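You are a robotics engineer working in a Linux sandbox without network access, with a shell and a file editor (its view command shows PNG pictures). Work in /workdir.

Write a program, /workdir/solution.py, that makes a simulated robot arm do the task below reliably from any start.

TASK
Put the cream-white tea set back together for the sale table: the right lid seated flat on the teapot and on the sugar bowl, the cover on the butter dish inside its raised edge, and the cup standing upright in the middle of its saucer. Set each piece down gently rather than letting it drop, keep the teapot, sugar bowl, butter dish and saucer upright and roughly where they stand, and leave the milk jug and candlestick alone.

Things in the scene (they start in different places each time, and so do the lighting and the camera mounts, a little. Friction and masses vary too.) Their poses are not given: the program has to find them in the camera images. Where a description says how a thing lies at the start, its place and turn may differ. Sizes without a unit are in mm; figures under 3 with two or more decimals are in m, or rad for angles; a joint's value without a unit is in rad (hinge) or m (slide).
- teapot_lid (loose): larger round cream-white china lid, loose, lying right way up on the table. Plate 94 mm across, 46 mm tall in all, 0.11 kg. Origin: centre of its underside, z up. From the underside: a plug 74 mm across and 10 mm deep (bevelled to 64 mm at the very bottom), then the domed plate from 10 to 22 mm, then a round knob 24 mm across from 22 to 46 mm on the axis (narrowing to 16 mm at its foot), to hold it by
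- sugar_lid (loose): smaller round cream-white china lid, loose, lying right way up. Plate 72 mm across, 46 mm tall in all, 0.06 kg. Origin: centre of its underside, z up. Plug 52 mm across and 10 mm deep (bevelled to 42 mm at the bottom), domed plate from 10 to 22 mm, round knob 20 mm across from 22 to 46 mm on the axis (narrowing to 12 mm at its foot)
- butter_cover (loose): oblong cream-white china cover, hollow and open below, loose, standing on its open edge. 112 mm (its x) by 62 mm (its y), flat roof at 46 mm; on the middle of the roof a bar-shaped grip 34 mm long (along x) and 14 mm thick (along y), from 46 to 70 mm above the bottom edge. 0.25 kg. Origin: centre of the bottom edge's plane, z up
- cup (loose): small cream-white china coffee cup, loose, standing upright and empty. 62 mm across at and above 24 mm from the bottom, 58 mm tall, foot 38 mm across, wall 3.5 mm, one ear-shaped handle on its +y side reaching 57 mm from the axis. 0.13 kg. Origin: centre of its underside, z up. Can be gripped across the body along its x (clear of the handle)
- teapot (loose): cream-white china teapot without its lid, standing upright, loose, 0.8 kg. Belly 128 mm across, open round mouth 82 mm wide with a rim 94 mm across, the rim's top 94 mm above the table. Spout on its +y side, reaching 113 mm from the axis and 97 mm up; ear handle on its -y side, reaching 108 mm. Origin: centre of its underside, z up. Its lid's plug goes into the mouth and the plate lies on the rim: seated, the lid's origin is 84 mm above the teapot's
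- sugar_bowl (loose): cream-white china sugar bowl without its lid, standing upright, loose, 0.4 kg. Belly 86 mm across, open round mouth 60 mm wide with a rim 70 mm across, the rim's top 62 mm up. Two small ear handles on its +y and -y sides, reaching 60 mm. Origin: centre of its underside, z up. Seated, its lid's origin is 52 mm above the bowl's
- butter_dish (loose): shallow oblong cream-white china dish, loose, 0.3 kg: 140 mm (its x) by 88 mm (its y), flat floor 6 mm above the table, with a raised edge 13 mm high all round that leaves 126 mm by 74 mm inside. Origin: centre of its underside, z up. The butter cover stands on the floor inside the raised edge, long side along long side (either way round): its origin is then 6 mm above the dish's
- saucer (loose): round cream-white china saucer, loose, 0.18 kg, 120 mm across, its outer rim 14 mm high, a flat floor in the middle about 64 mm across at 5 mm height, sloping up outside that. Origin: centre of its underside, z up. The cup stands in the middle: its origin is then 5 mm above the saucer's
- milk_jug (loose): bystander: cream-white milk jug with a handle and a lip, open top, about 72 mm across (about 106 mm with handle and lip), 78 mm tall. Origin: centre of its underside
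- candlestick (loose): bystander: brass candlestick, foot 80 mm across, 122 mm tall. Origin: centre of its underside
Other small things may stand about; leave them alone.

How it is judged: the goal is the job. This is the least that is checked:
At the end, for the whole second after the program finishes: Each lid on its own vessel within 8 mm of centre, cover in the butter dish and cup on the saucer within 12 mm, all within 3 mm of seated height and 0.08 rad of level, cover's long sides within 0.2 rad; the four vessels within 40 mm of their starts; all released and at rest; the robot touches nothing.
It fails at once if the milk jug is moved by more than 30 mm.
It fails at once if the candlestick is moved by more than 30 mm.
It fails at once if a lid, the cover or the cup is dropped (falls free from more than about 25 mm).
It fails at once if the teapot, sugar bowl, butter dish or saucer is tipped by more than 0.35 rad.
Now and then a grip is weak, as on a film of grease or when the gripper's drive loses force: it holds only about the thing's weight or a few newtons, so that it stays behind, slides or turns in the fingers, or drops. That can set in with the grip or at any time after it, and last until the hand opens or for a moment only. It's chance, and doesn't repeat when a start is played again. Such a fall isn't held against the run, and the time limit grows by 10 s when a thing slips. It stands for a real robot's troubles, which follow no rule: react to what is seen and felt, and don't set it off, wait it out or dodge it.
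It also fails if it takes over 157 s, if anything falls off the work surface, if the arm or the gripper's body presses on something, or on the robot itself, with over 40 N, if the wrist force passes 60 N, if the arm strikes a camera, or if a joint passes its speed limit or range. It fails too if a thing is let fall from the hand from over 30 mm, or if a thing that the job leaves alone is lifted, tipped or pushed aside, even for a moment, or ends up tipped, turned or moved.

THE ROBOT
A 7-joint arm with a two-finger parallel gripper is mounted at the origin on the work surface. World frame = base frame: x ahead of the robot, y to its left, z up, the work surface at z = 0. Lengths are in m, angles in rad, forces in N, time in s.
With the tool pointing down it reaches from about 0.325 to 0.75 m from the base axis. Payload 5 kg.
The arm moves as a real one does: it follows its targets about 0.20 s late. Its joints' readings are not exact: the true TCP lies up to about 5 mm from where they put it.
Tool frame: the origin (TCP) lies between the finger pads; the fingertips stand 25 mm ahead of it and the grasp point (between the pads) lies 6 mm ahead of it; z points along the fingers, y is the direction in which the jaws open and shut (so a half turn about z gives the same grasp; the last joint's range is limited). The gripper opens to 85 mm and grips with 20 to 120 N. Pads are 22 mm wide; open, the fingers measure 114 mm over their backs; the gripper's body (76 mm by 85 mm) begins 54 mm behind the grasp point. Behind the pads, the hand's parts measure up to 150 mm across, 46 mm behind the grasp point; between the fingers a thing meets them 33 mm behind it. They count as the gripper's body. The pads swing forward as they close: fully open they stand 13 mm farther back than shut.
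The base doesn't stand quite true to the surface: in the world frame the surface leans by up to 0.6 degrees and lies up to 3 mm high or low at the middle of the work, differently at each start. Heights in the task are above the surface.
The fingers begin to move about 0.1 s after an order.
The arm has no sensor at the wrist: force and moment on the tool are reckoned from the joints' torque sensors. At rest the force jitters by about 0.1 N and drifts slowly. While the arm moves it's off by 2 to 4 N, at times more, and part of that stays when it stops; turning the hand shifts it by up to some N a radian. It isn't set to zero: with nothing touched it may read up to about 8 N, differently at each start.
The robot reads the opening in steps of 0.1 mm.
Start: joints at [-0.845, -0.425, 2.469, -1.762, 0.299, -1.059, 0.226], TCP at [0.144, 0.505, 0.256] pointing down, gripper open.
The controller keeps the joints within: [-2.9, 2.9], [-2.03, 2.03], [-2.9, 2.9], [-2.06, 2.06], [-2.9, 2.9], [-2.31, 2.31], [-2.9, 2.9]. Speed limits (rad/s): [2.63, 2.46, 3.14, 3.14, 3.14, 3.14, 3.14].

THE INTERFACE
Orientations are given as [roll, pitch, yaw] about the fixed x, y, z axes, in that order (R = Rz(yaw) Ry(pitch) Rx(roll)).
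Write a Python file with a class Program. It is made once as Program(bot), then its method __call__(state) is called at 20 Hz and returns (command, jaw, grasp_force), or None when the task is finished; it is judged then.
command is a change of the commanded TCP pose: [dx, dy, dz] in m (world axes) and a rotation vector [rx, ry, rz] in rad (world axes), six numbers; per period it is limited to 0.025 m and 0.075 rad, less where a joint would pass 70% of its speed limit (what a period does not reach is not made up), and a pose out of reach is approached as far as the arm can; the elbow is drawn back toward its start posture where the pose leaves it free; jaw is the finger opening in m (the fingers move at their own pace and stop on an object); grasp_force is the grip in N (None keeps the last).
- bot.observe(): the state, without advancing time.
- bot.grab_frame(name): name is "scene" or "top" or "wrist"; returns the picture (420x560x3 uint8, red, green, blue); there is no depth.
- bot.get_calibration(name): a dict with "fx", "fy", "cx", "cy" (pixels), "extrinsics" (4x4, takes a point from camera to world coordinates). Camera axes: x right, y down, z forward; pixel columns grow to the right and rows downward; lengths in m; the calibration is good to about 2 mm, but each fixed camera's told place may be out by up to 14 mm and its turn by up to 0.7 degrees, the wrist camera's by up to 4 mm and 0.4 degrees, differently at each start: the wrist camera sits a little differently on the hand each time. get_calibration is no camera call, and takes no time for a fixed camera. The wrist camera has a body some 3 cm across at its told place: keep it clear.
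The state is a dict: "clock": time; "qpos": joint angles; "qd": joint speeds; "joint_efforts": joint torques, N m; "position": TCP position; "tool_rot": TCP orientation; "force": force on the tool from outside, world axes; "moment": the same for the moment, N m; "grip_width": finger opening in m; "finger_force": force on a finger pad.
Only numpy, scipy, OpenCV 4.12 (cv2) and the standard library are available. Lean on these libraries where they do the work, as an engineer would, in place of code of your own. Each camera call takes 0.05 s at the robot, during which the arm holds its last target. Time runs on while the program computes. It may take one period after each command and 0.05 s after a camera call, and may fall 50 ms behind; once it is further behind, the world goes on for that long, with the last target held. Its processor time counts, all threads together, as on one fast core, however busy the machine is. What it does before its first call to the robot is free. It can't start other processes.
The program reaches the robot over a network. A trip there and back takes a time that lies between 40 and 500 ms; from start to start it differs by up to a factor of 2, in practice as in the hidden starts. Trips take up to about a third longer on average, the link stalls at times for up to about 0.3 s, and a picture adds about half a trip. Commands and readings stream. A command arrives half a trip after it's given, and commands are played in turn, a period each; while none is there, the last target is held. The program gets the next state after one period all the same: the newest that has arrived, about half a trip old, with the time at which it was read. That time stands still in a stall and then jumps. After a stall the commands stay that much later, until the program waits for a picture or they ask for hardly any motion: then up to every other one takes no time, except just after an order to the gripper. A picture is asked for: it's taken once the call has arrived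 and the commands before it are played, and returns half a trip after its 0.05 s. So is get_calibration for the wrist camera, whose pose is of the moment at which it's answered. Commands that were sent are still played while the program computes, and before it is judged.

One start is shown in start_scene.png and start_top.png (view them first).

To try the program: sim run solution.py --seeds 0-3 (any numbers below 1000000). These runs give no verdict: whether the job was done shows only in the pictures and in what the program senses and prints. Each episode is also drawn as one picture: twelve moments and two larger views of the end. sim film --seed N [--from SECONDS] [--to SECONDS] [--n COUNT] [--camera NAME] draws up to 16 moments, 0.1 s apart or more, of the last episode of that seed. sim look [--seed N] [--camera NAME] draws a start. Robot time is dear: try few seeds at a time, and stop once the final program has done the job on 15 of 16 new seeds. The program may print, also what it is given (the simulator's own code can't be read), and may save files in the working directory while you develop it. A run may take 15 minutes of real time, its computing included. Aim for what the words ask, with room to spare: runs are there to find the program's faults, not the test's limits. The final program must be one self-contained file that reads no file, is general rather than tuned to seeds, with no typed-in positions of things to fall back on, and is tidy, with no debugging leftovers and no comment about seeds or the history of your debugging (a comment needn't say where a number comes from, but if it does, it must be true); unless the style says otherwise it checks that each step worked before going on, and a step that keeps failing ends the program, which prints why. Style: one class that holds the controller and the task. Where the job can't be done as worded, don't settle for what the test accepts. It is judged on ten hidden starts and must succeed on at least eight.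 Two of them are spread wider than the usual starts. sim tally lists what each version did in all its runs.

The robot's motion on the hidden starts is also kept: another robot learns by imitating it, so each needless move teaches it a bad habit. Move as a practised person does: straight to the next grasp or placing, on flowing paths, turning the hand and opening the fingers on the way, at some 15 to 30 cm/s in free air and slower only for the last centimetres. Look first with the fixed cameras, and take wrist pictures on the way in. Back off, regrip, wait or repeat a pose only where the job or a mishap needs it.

View /workdir/start_scene.png

View /workdir/start_top.png

```bash
cd /workdir; ls -la; sim --help; sim run --help; sim look --help; sim film --help; nproc; python3 -c "import numpy, scipy, cv2; print(numpy.__version__, scipy.__version__, cv2.__version__)"
```

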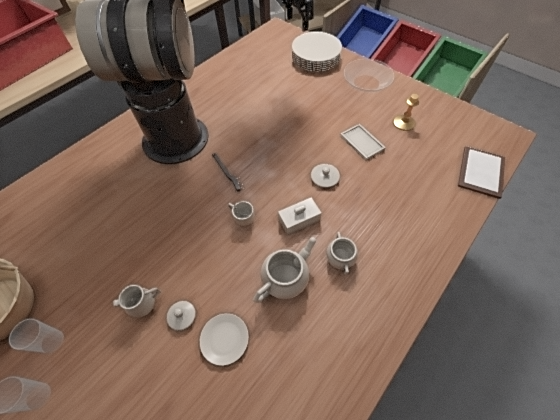

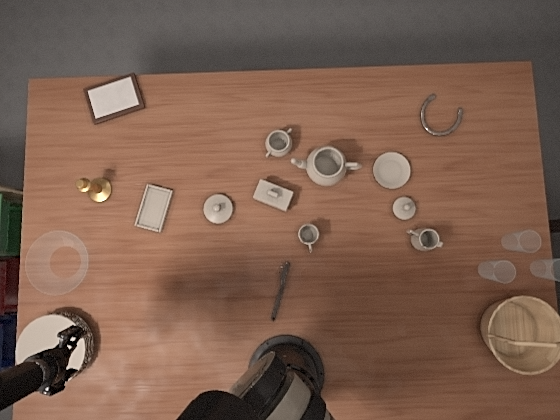

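```text
total 660
drwxr-xr-x  3 agent agent   4096 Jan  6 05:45 .
drwxr-xr-x 23 root  root    4096 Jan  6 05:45 ..
drwxr-xr-x  2 agent agent   4096 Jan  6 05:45 pics
-rw-r--r--  1 agent agent 338269 Jan  1  1970 start_scene.png
-rw-r--r--  1 agent agent 319796 Jan  1  1970 start_top.png
usage: sim [-h] {run,look,film,tally} ...

positional arguments:
  {run,look,film,tally}

options:
  -h, --help            show this help message and exit
usage: sim run [-h] [--seeds SEEDS] [--film] program

positional arguments:
  program

options:
  -h, --help     show this help message and exit
  --seeds SEEDS
  --film
usage: sim look [-h] [--seed SEED] [--camera CAMERA]

options:
  -h, --help       show this help message and exit
  --seed SEED
  --camera CAMERA
usage: sim film [-h] [--seed SEED] [--from START] [--to STOP] [--n N]
                [--camera CAMERA]

options:
  -h, --help       show this help message and exit
  --seed SEED
  --from START
  --to STOP
  --n N
  --camera CAMERA
4
2.3.5 1.16.1 4.12.0
```

```bash
cd /workdir; time sim look --seed 1 --camera top; sim look --seed 1 --camera wrist; sim look --seed 2;  ls pics; sim tally
mkdir -p data; cat > probe0.py <<'E'
import numpy as np, pickle, time
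class Program:
    def __init__(s,bot):
        s.bot=bot
    def __call__(s,st):
        b=s.bot
        d={'st':st}
        for n in ('top','scene','wrist'):
            d[n]=b.grab_frame(n); d[n+'_cal']=b.get_calibration(n)
            print(n,d[n+'_cal'], b.observe()['clock'])
        print(st)
        pickle.dump(d,open('data/p0_%d.pkl'%int(time.time()*1000),'wb'))
        return None
E
time sim run probe0.py --seeds 0; ls data pics
```

```text
picture: /workdir/pics/look_1.png
picture: /workdir/pics/look_2.png
picture: /workdir/pics/look_3.png
look_1.png
look_2.png
look_3.png
no runs yet
seed 0: ran (1.99 s)
  peaks (forces smoothed over 0.04 s; joint_speed as a share of its limit): {'wrist_N': 0.02, 'joint_speed': 0.0}
  printed:
    top {'fx': 368.14580893937136, 'fy': 368.14580893937136, 'cx': 280.68091076743167, 'cy': 208.0911872446368, 'extrinsics': array([[-0.01302629, -0.99411871,  0.10750954,  0.3863993 ],
           [-0.99990642,  0.01340008,  0.00275514, -0.01373343],
           [-0.00417957, -0.10746359, -0.99420024,  1.17551364],
           [ 0.        ,  0.        ,  0.        ,  1.        ]])} 0.15
    scene {'fx': 320.0330600008591, 'fy': 320.0330600008591, 'cx': 284.4598196161126, 'cy': 206.37825938947043, 'extrinsics': array([[ 0.75020078,  0.56454336, -0.34422318,  0.82888474],
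           [ 0.66119118, -0.63656759,  0.39699864, -0.38749327],
           [ 0.00500162, -0.52542602, -0.85082459,  0.87862057],
           [ 0.        ,  0.        ,  0.        ,  1.        ]])} 0.375
    wrist {'fx': 444.69543277474895, 'fy': 444.69543277474895, 'cx': 280.9050035618918, 'cy': 206.5910457160019, 'extrinsics': array([[ 9.61356468e-01, -2.65167368e-01, -7.40270727e-02,
             1.58889889e-01],
           [-2.75306629e-01, -9.25919983e-01, -2.58608672e-01,
             5.70220902e-01],
           [ 3.14351430e-05,  2.68995264e-01, -9.63141499e-01,
             3.73215558e-01],
           [ 0.00000000e+00,  0.00000000e+00,  0.00000000e+00,
             1.00000000e+00]])} 0.65
    {'clock': 0.0, 'qpos': array([-0.84540278, -0.42488573,  2.46956896, -1.76270061,  0.29894776,
           -1.05872065,  0.22581964]), 'qd': array([-1.42908202e-03, -5.46455136e-04, -1.15470261e-03,  3.46289607e-05,
            7.74075497e-04,  1.70528817e-03,  1.78351697e-04]), 'joint_efforts': array([  0.95846577,  62.81583243, -10.88765418,  23.61370626,
            -0.7425513 ,  -1.27202905,  -0.22079017]), 'position': array([0.14395259, 0.5046274 , 0.25616089]), 'tool_rot': array([3.14150762e+00, 5.05831906e-04, 1.29295640e+00]), 'force': array([ 2.77191542,  3.65898977, -6.02236435]), 'moment': array([ 0.46043755, -0.7234618 , -0.23029034]), 'finger_force': 0.0, 'grip_width': 0.08536500000000001}
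1 run
data:
p0_1799214387030.pkl

pics:
look_1.png
look_2.png
look_3.png

real	0m3.162s
user	0m0.040s
sys	0m0.008s

real	0m6.114s
user	0m0.036s
sys	0m0.004s
```

View /workdir/pics/look_1.png

View /workdir/pics/look_2.png

View /workdir/pics/look_3.png

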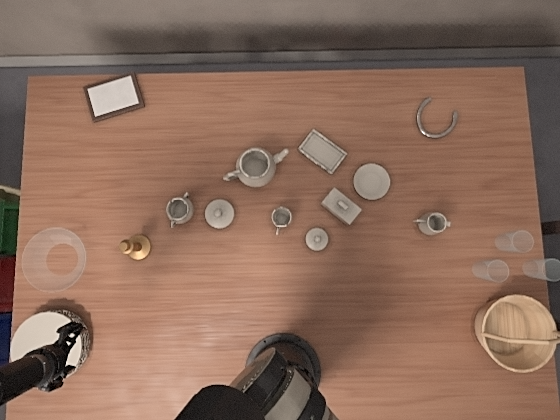

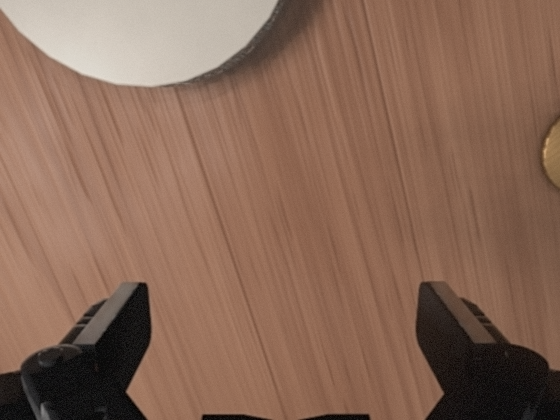

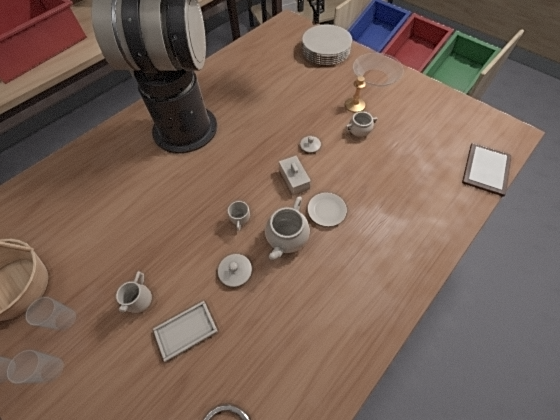

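```bash
cd /workdir; for i in $(seq 3 14); do sim look --seed $i --camera top; done >/dev/null; ls pics; python3 -c "
import cv2,numpy as np
I=[cv2.imread('pics/look_%d.png'%i) for i in range(4,16)]
cv2.imwrite('m.png',np.vstack([np.hstack(I[i*3:i*3+3]) for i in range(4)]))"
```

View /workdir/m.png

```text
look_1.png
look_10.png
look_11.png
look_12.png
look_13.png
look_14.png
look_15.png
look_2.png
look_3.png
look_4.png
look_5.png
look_6.png
look_7.png
look_8.png
look_9.png
```

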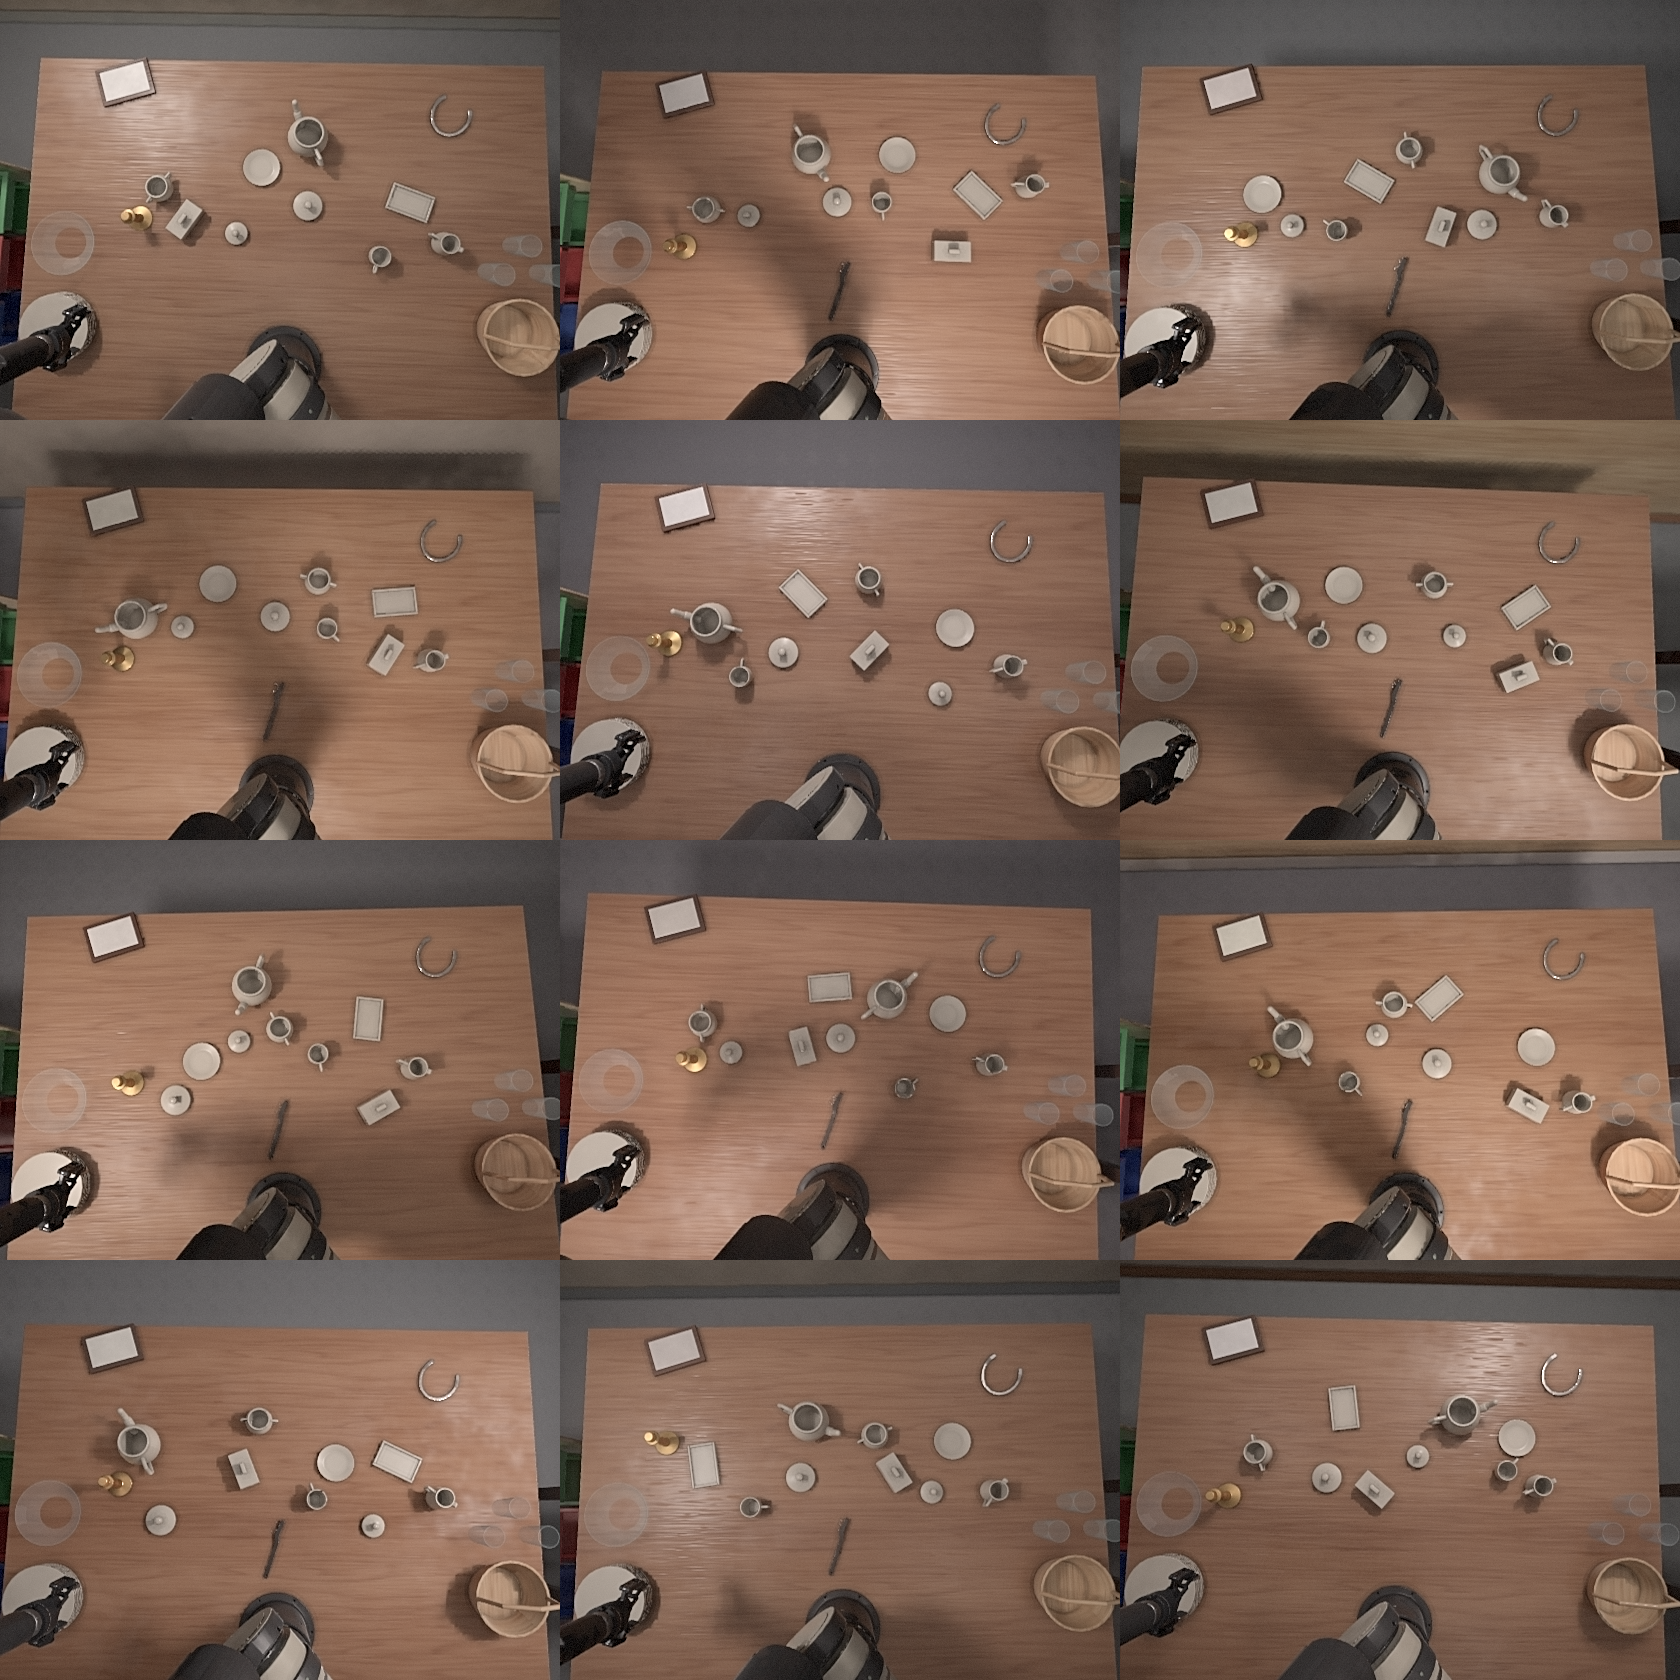

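```bash
cd /workdir; rm data/*; sed -i '/print/d' probe0.py; sim run probe0.py --seeds 0-15 | grep seed; python3 -c "
import pickle,glob,numpy as np,cv2,os
from scipy.spatial.transform import Rotation as R
np.set_printoptions(precision=4,suppress=True,linewidth=150)
for f in sorted(glob.glob('data/p0*')):
    d=pickle.load(open(f,'rb'));st=d['st']
    T=np.eye(4);T[:3,:3]=R.from_euler('xyz',st['tool_rot']).as_matrix();T[:3,3]=st['position']
    X=np.linalg.inv(T)@d['wrist_cal']['extrinsics']
    c=d['wrist_cal']
    print(X[:3,3],R.from_matrix(X[:3,:3]).as_euler('xyz'),np.array([c[k] for k in ('fx','cx','cy')]),np.array([d[n+'_cal'][k] for n in ('top','scene') for k in ('fx','cx','cy')]))
D=[pickle.load(open(f,'rb')) for f in sorted(glob.glob('data/p0*'))]
I=[d['wrist'][...,::-1] for d in D]
cv2.imwrite('m.png',np.vstack([np.hstack(I[i*3:i*3+3]) for i in range(3)]))
cv2.imwrite('m2.png',np.vstack([cv2.resize(D[0]['top'][110:270,120:460,::-1],None,fx=5,fy=5,interpolation=cv2.INTER_CUBIC),cv2.resize(D[0]['scene'][130:370,90:430,::-1],None,fx=5,fy=5,interpolation=cv2.INTER_CUBIC)]))
"
```

View /workdir/m.png

View /workdir/m2.png

```text
seed 0: ran (1.99 s)
seed 1: ran (2.13 s)
seed 2: ran (2.03 s)
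seed 3: ran (1.91 s)
seed 4: ran (2.11 s)
seed 5: ran (2.33 s)
seed 6: ran (1.92 s)
seed 7: ran (1.93 s)
seed 8: ran (2.03 s)
seed 9: ran (1.97 s)
seed 10: ran (1.99 s)
seed 11: ran (2.19 s)
seed 12: ran (2.07 s)
seed 13: ran (1.88 s)
seed 14: ran (1.92 s)
seed 15: ran (1.97 s)
[ 0.0671 -0.0036 -0.1171] [-0.2718 -0.0001  1.5719] [444.6954 280.905  206.591 ] [368.1458 280.6809 208.0912 320.0331 284.4598 206.3783]
[ 0.0671 -0.0036 -0.1171] [-0.2719 -0.      1.5719] [444.6954 280.905  206.591 ] [368.1458 280.6809 208.0912 320.0331 284.4598 206.3783]
[ 0.0671 -0.0036 -0.1171] [-0.2719 -0.0001  1.5719] [444.6954 280.905  206.591 ] [368.1458 280.6809 208.0912 320.0331 284.4598 206.3783]
[ 0.0671 -0.0036 -0.1171] [-0.2719 -0.      1.5719] [444.6954 280.905  206.591 ] [368.1458 280.6809 208.0912 320.0331 284.4598 206.3783]
[ 0.0671 -0.0036 -0.1171] [-0.2718 -0.      1.572 ] [444.6954 280.905  206.591 ] [368.1458 280.6809 208.0912 320.0331 284.4598 206.3783]
[ 0.0671 -0.0036 -0.1171] [-0.2718 -0.0001  1.5719] [444.6954 280.905  206.591 ] [368.1458 280.6809 208.0912 320.0331 284.4598 206.3783]
[ 0.0671 -0.0036 -0.1171] [-0.2718 -0.0001  1.5719] [444.6954 280.905  206.591 ] [368.1458 280.6809 208.0912 320.0331 284.4598 206.3783]
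[ 0.0671 -0.0036 -0.1171] [-0.2718 -0.0001  1.5719] [444.6954 280.905  206.591 ] [368.1458 280.6809 208.0912 320.0331 284.4598 206.3783]
[ 0.0671 -0.0036 -0.1171] [-0.2719 -0.      1.5718] [444.6954 280.905  206.591 ] [368.1458 280.6809 208.0912 320.0331 284.4598 206.3783]
[ 0.0671 -0.0036 -0.1171] [-0.2719 -0.0001  1.5719] [444.6954 280.905  206.591 ] [368.1458 280.6809 208.0912 320.0331 284.4598 206.3783]
[ 0.0671 -0.0036 -0.1171] [-0.2718 -0.      1.5719] [444.6954 280.905  206.591 ] [368.1458 280.6809 208.0912 320.0331 284.4598 206.3783]
[ 0.0671 -0.0036 -0.1171] [-0.2719 -0.      1.5719] [444.6954 280.905  206.591 ] [368.1458 280.6809 208.0912 320.0331 284.4598 206.3783]
[ 0.0671 -0.0036 -0.1171] [-0.2718 -0.      1.572 ] [444.6954 280.905  206.591 ] [368.1458 280.6809 208.0912 320.0331 284.4598 206.3783]
[ 0.0671 -0.0036 -0.1171] [-0.2719 -0.      1.5719] [444.6954 280.905  206.591 ] [368.1458 280.6809 208.0912 320.0331 284.4598 206.3783]
[ 0.0671 -0.0036 -0.1171] [-0.2718 -0.      1.5719] [444.6954 280.905  206.591 ] [368.1458 280.6809 208.0912 320.0331 284.4598 206.3783]
[ 0.0671 -0.0036 -0.1171] [-0.2719 -0.      1.5719] [444.6954 280.905  206.591 ] [368.1458 280.6809 208.0912 320.0331 284.4598 206.3783]
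```

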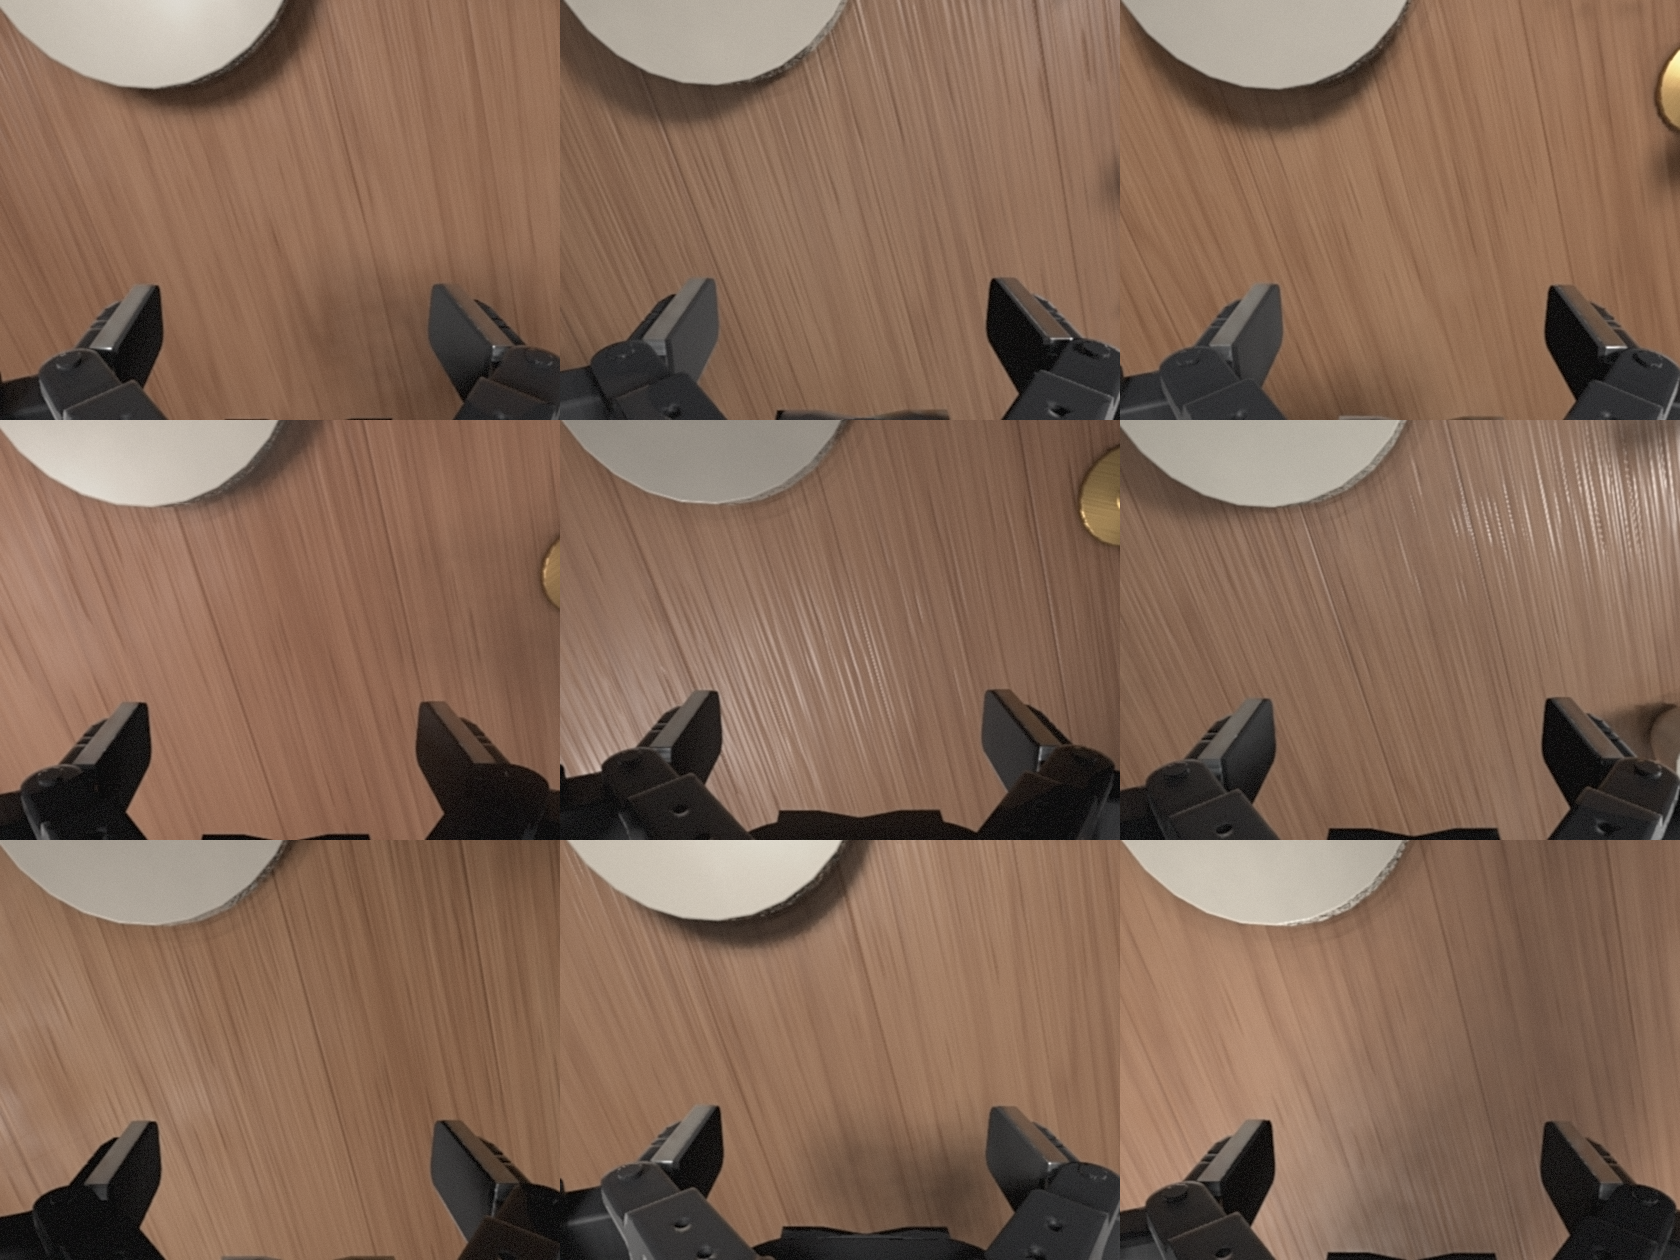

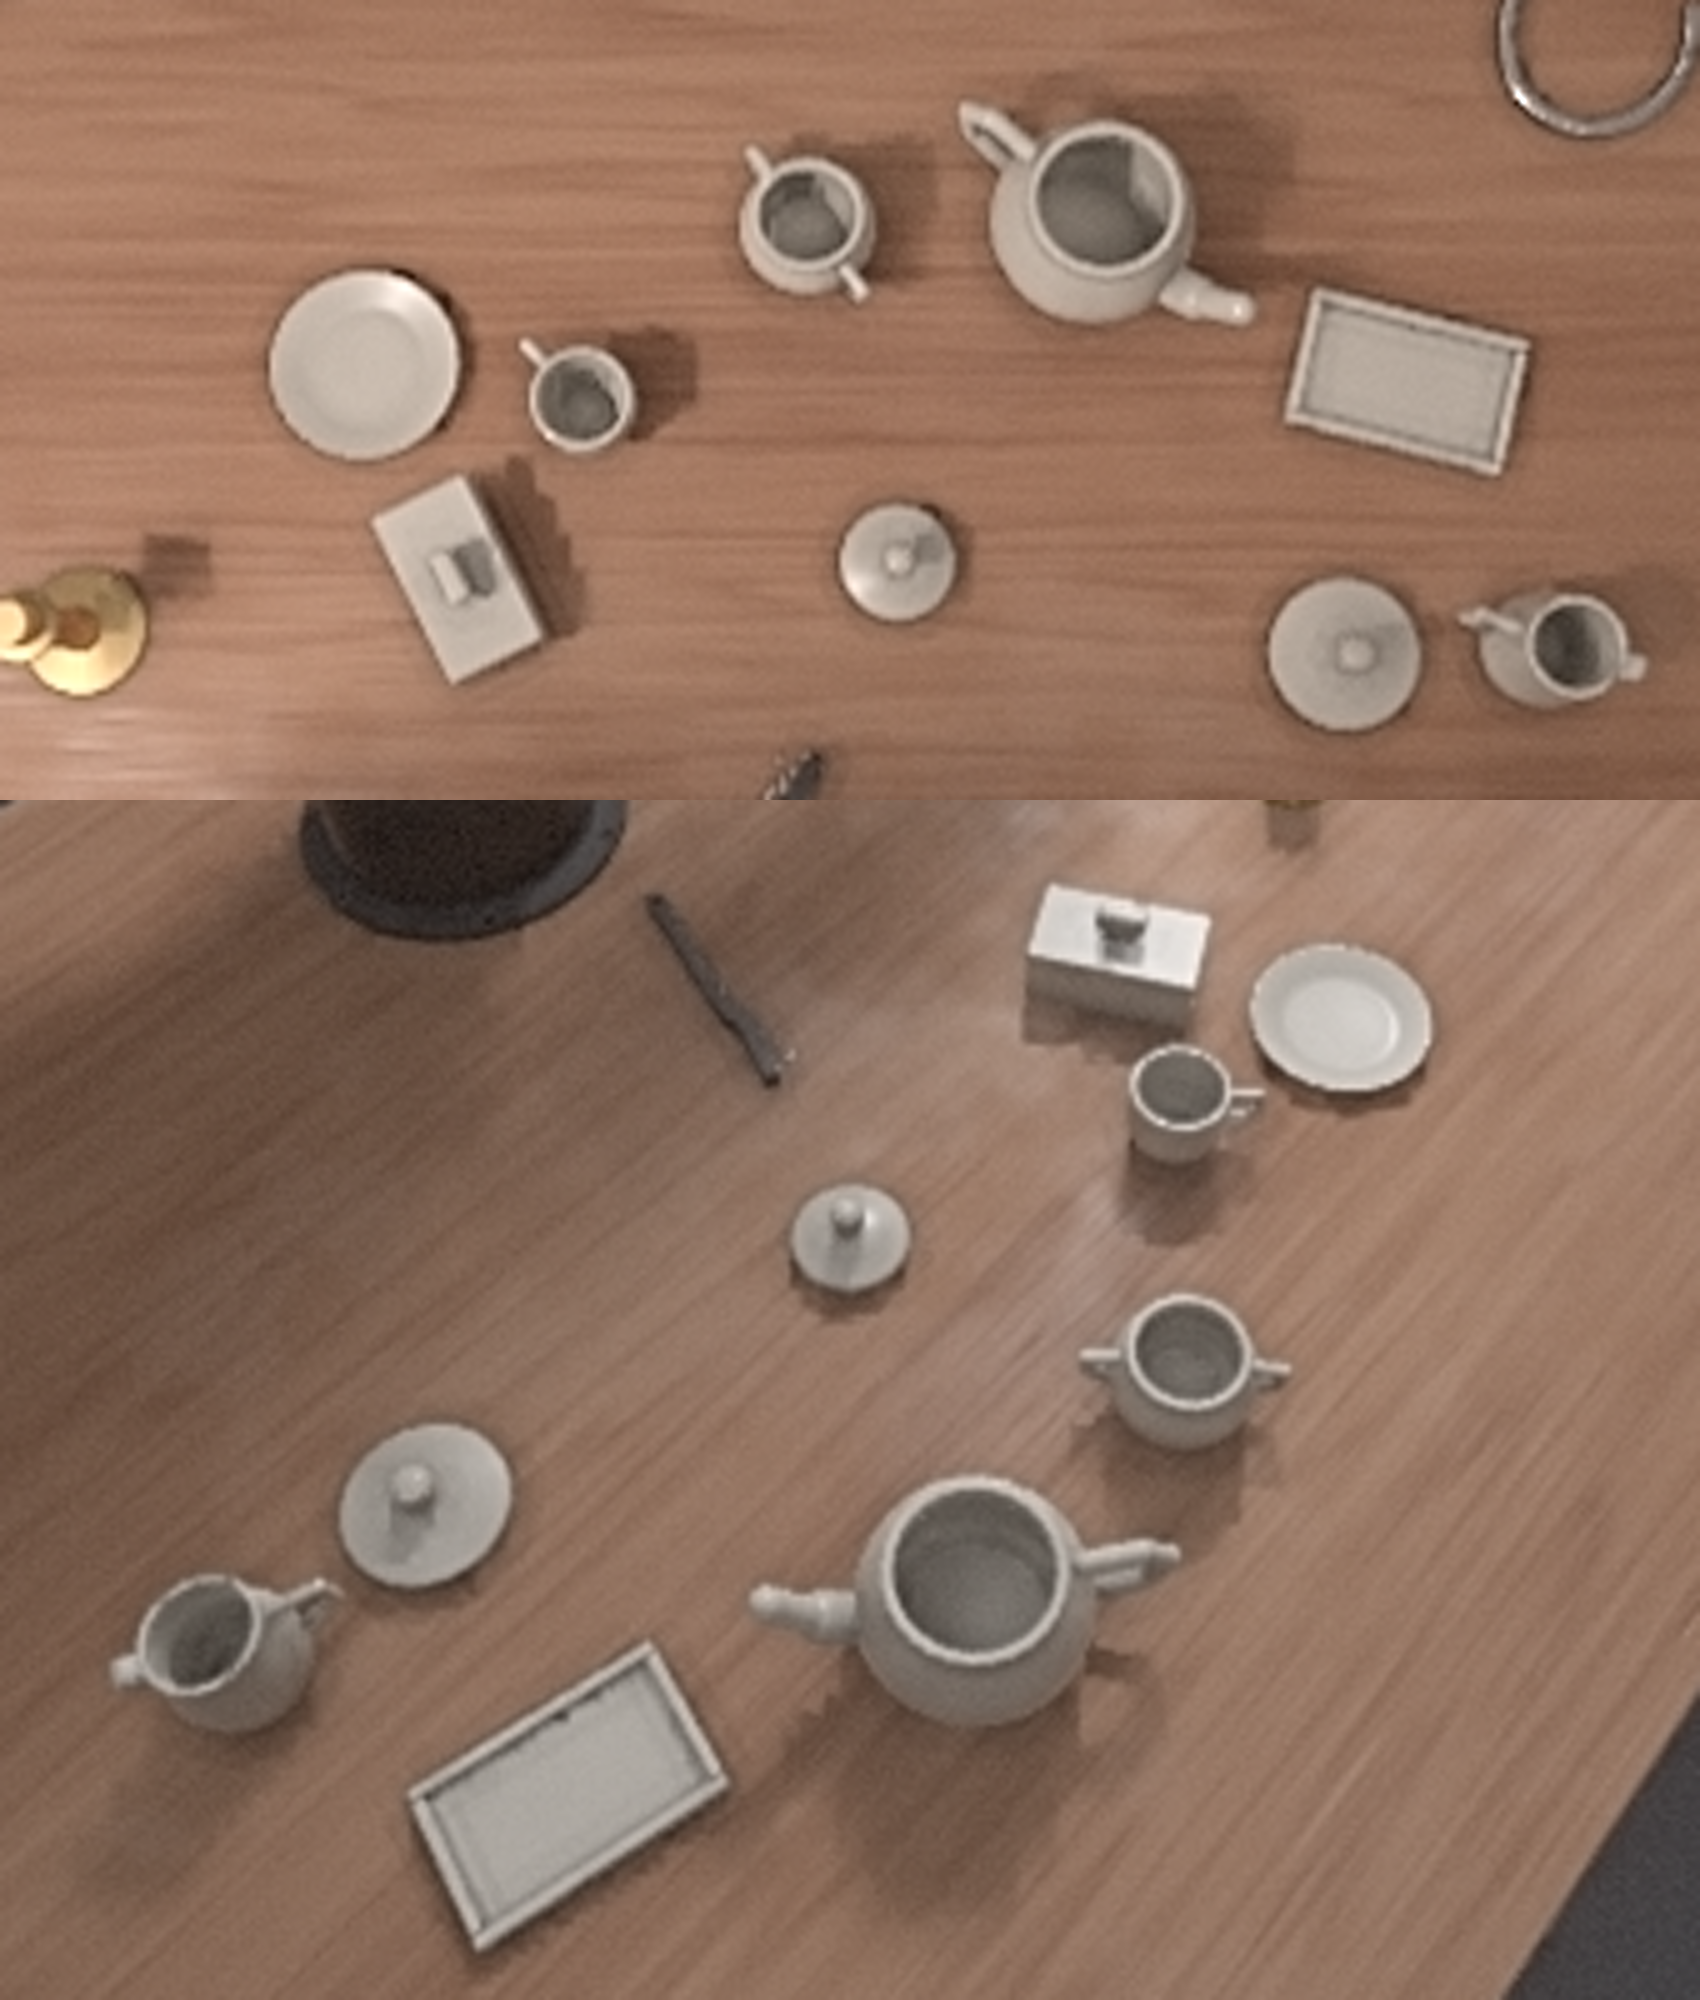

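```bash
cd /workdir; cat > v1.py <<'E'
import pickle,glob,numpy as np,cv2
D=[pickle.load(open(f,'rb')) for f in sorted(glob.glob('data/p0*'))]
def feat(im):
    f=cv2.GaussianBlur(im.astype(np.float32),(0,0),0.7)
    return (f[...,0]-f[...,1])/(f[...,0]+f[...,1]+10)
for n,sl in (('top',np.s_[60:320,:]),('scene',np.s_[60:420,:])):
    I=[cv2.applyColorMap(np.clip((feat(d[n])[sl]+0.02)/0.2*255,0,255).astype(np.uint8),cv2.COLORMAP_JET) for d in D]
    cv2.imwrite('m_%s.png'%n,np.vstack([np.hstack(I[i*3:i*3+3]) for i in range(5)]))
E
python3 v1.py
```

View /workdir/m_top.png

View /workdir/m_scene.png

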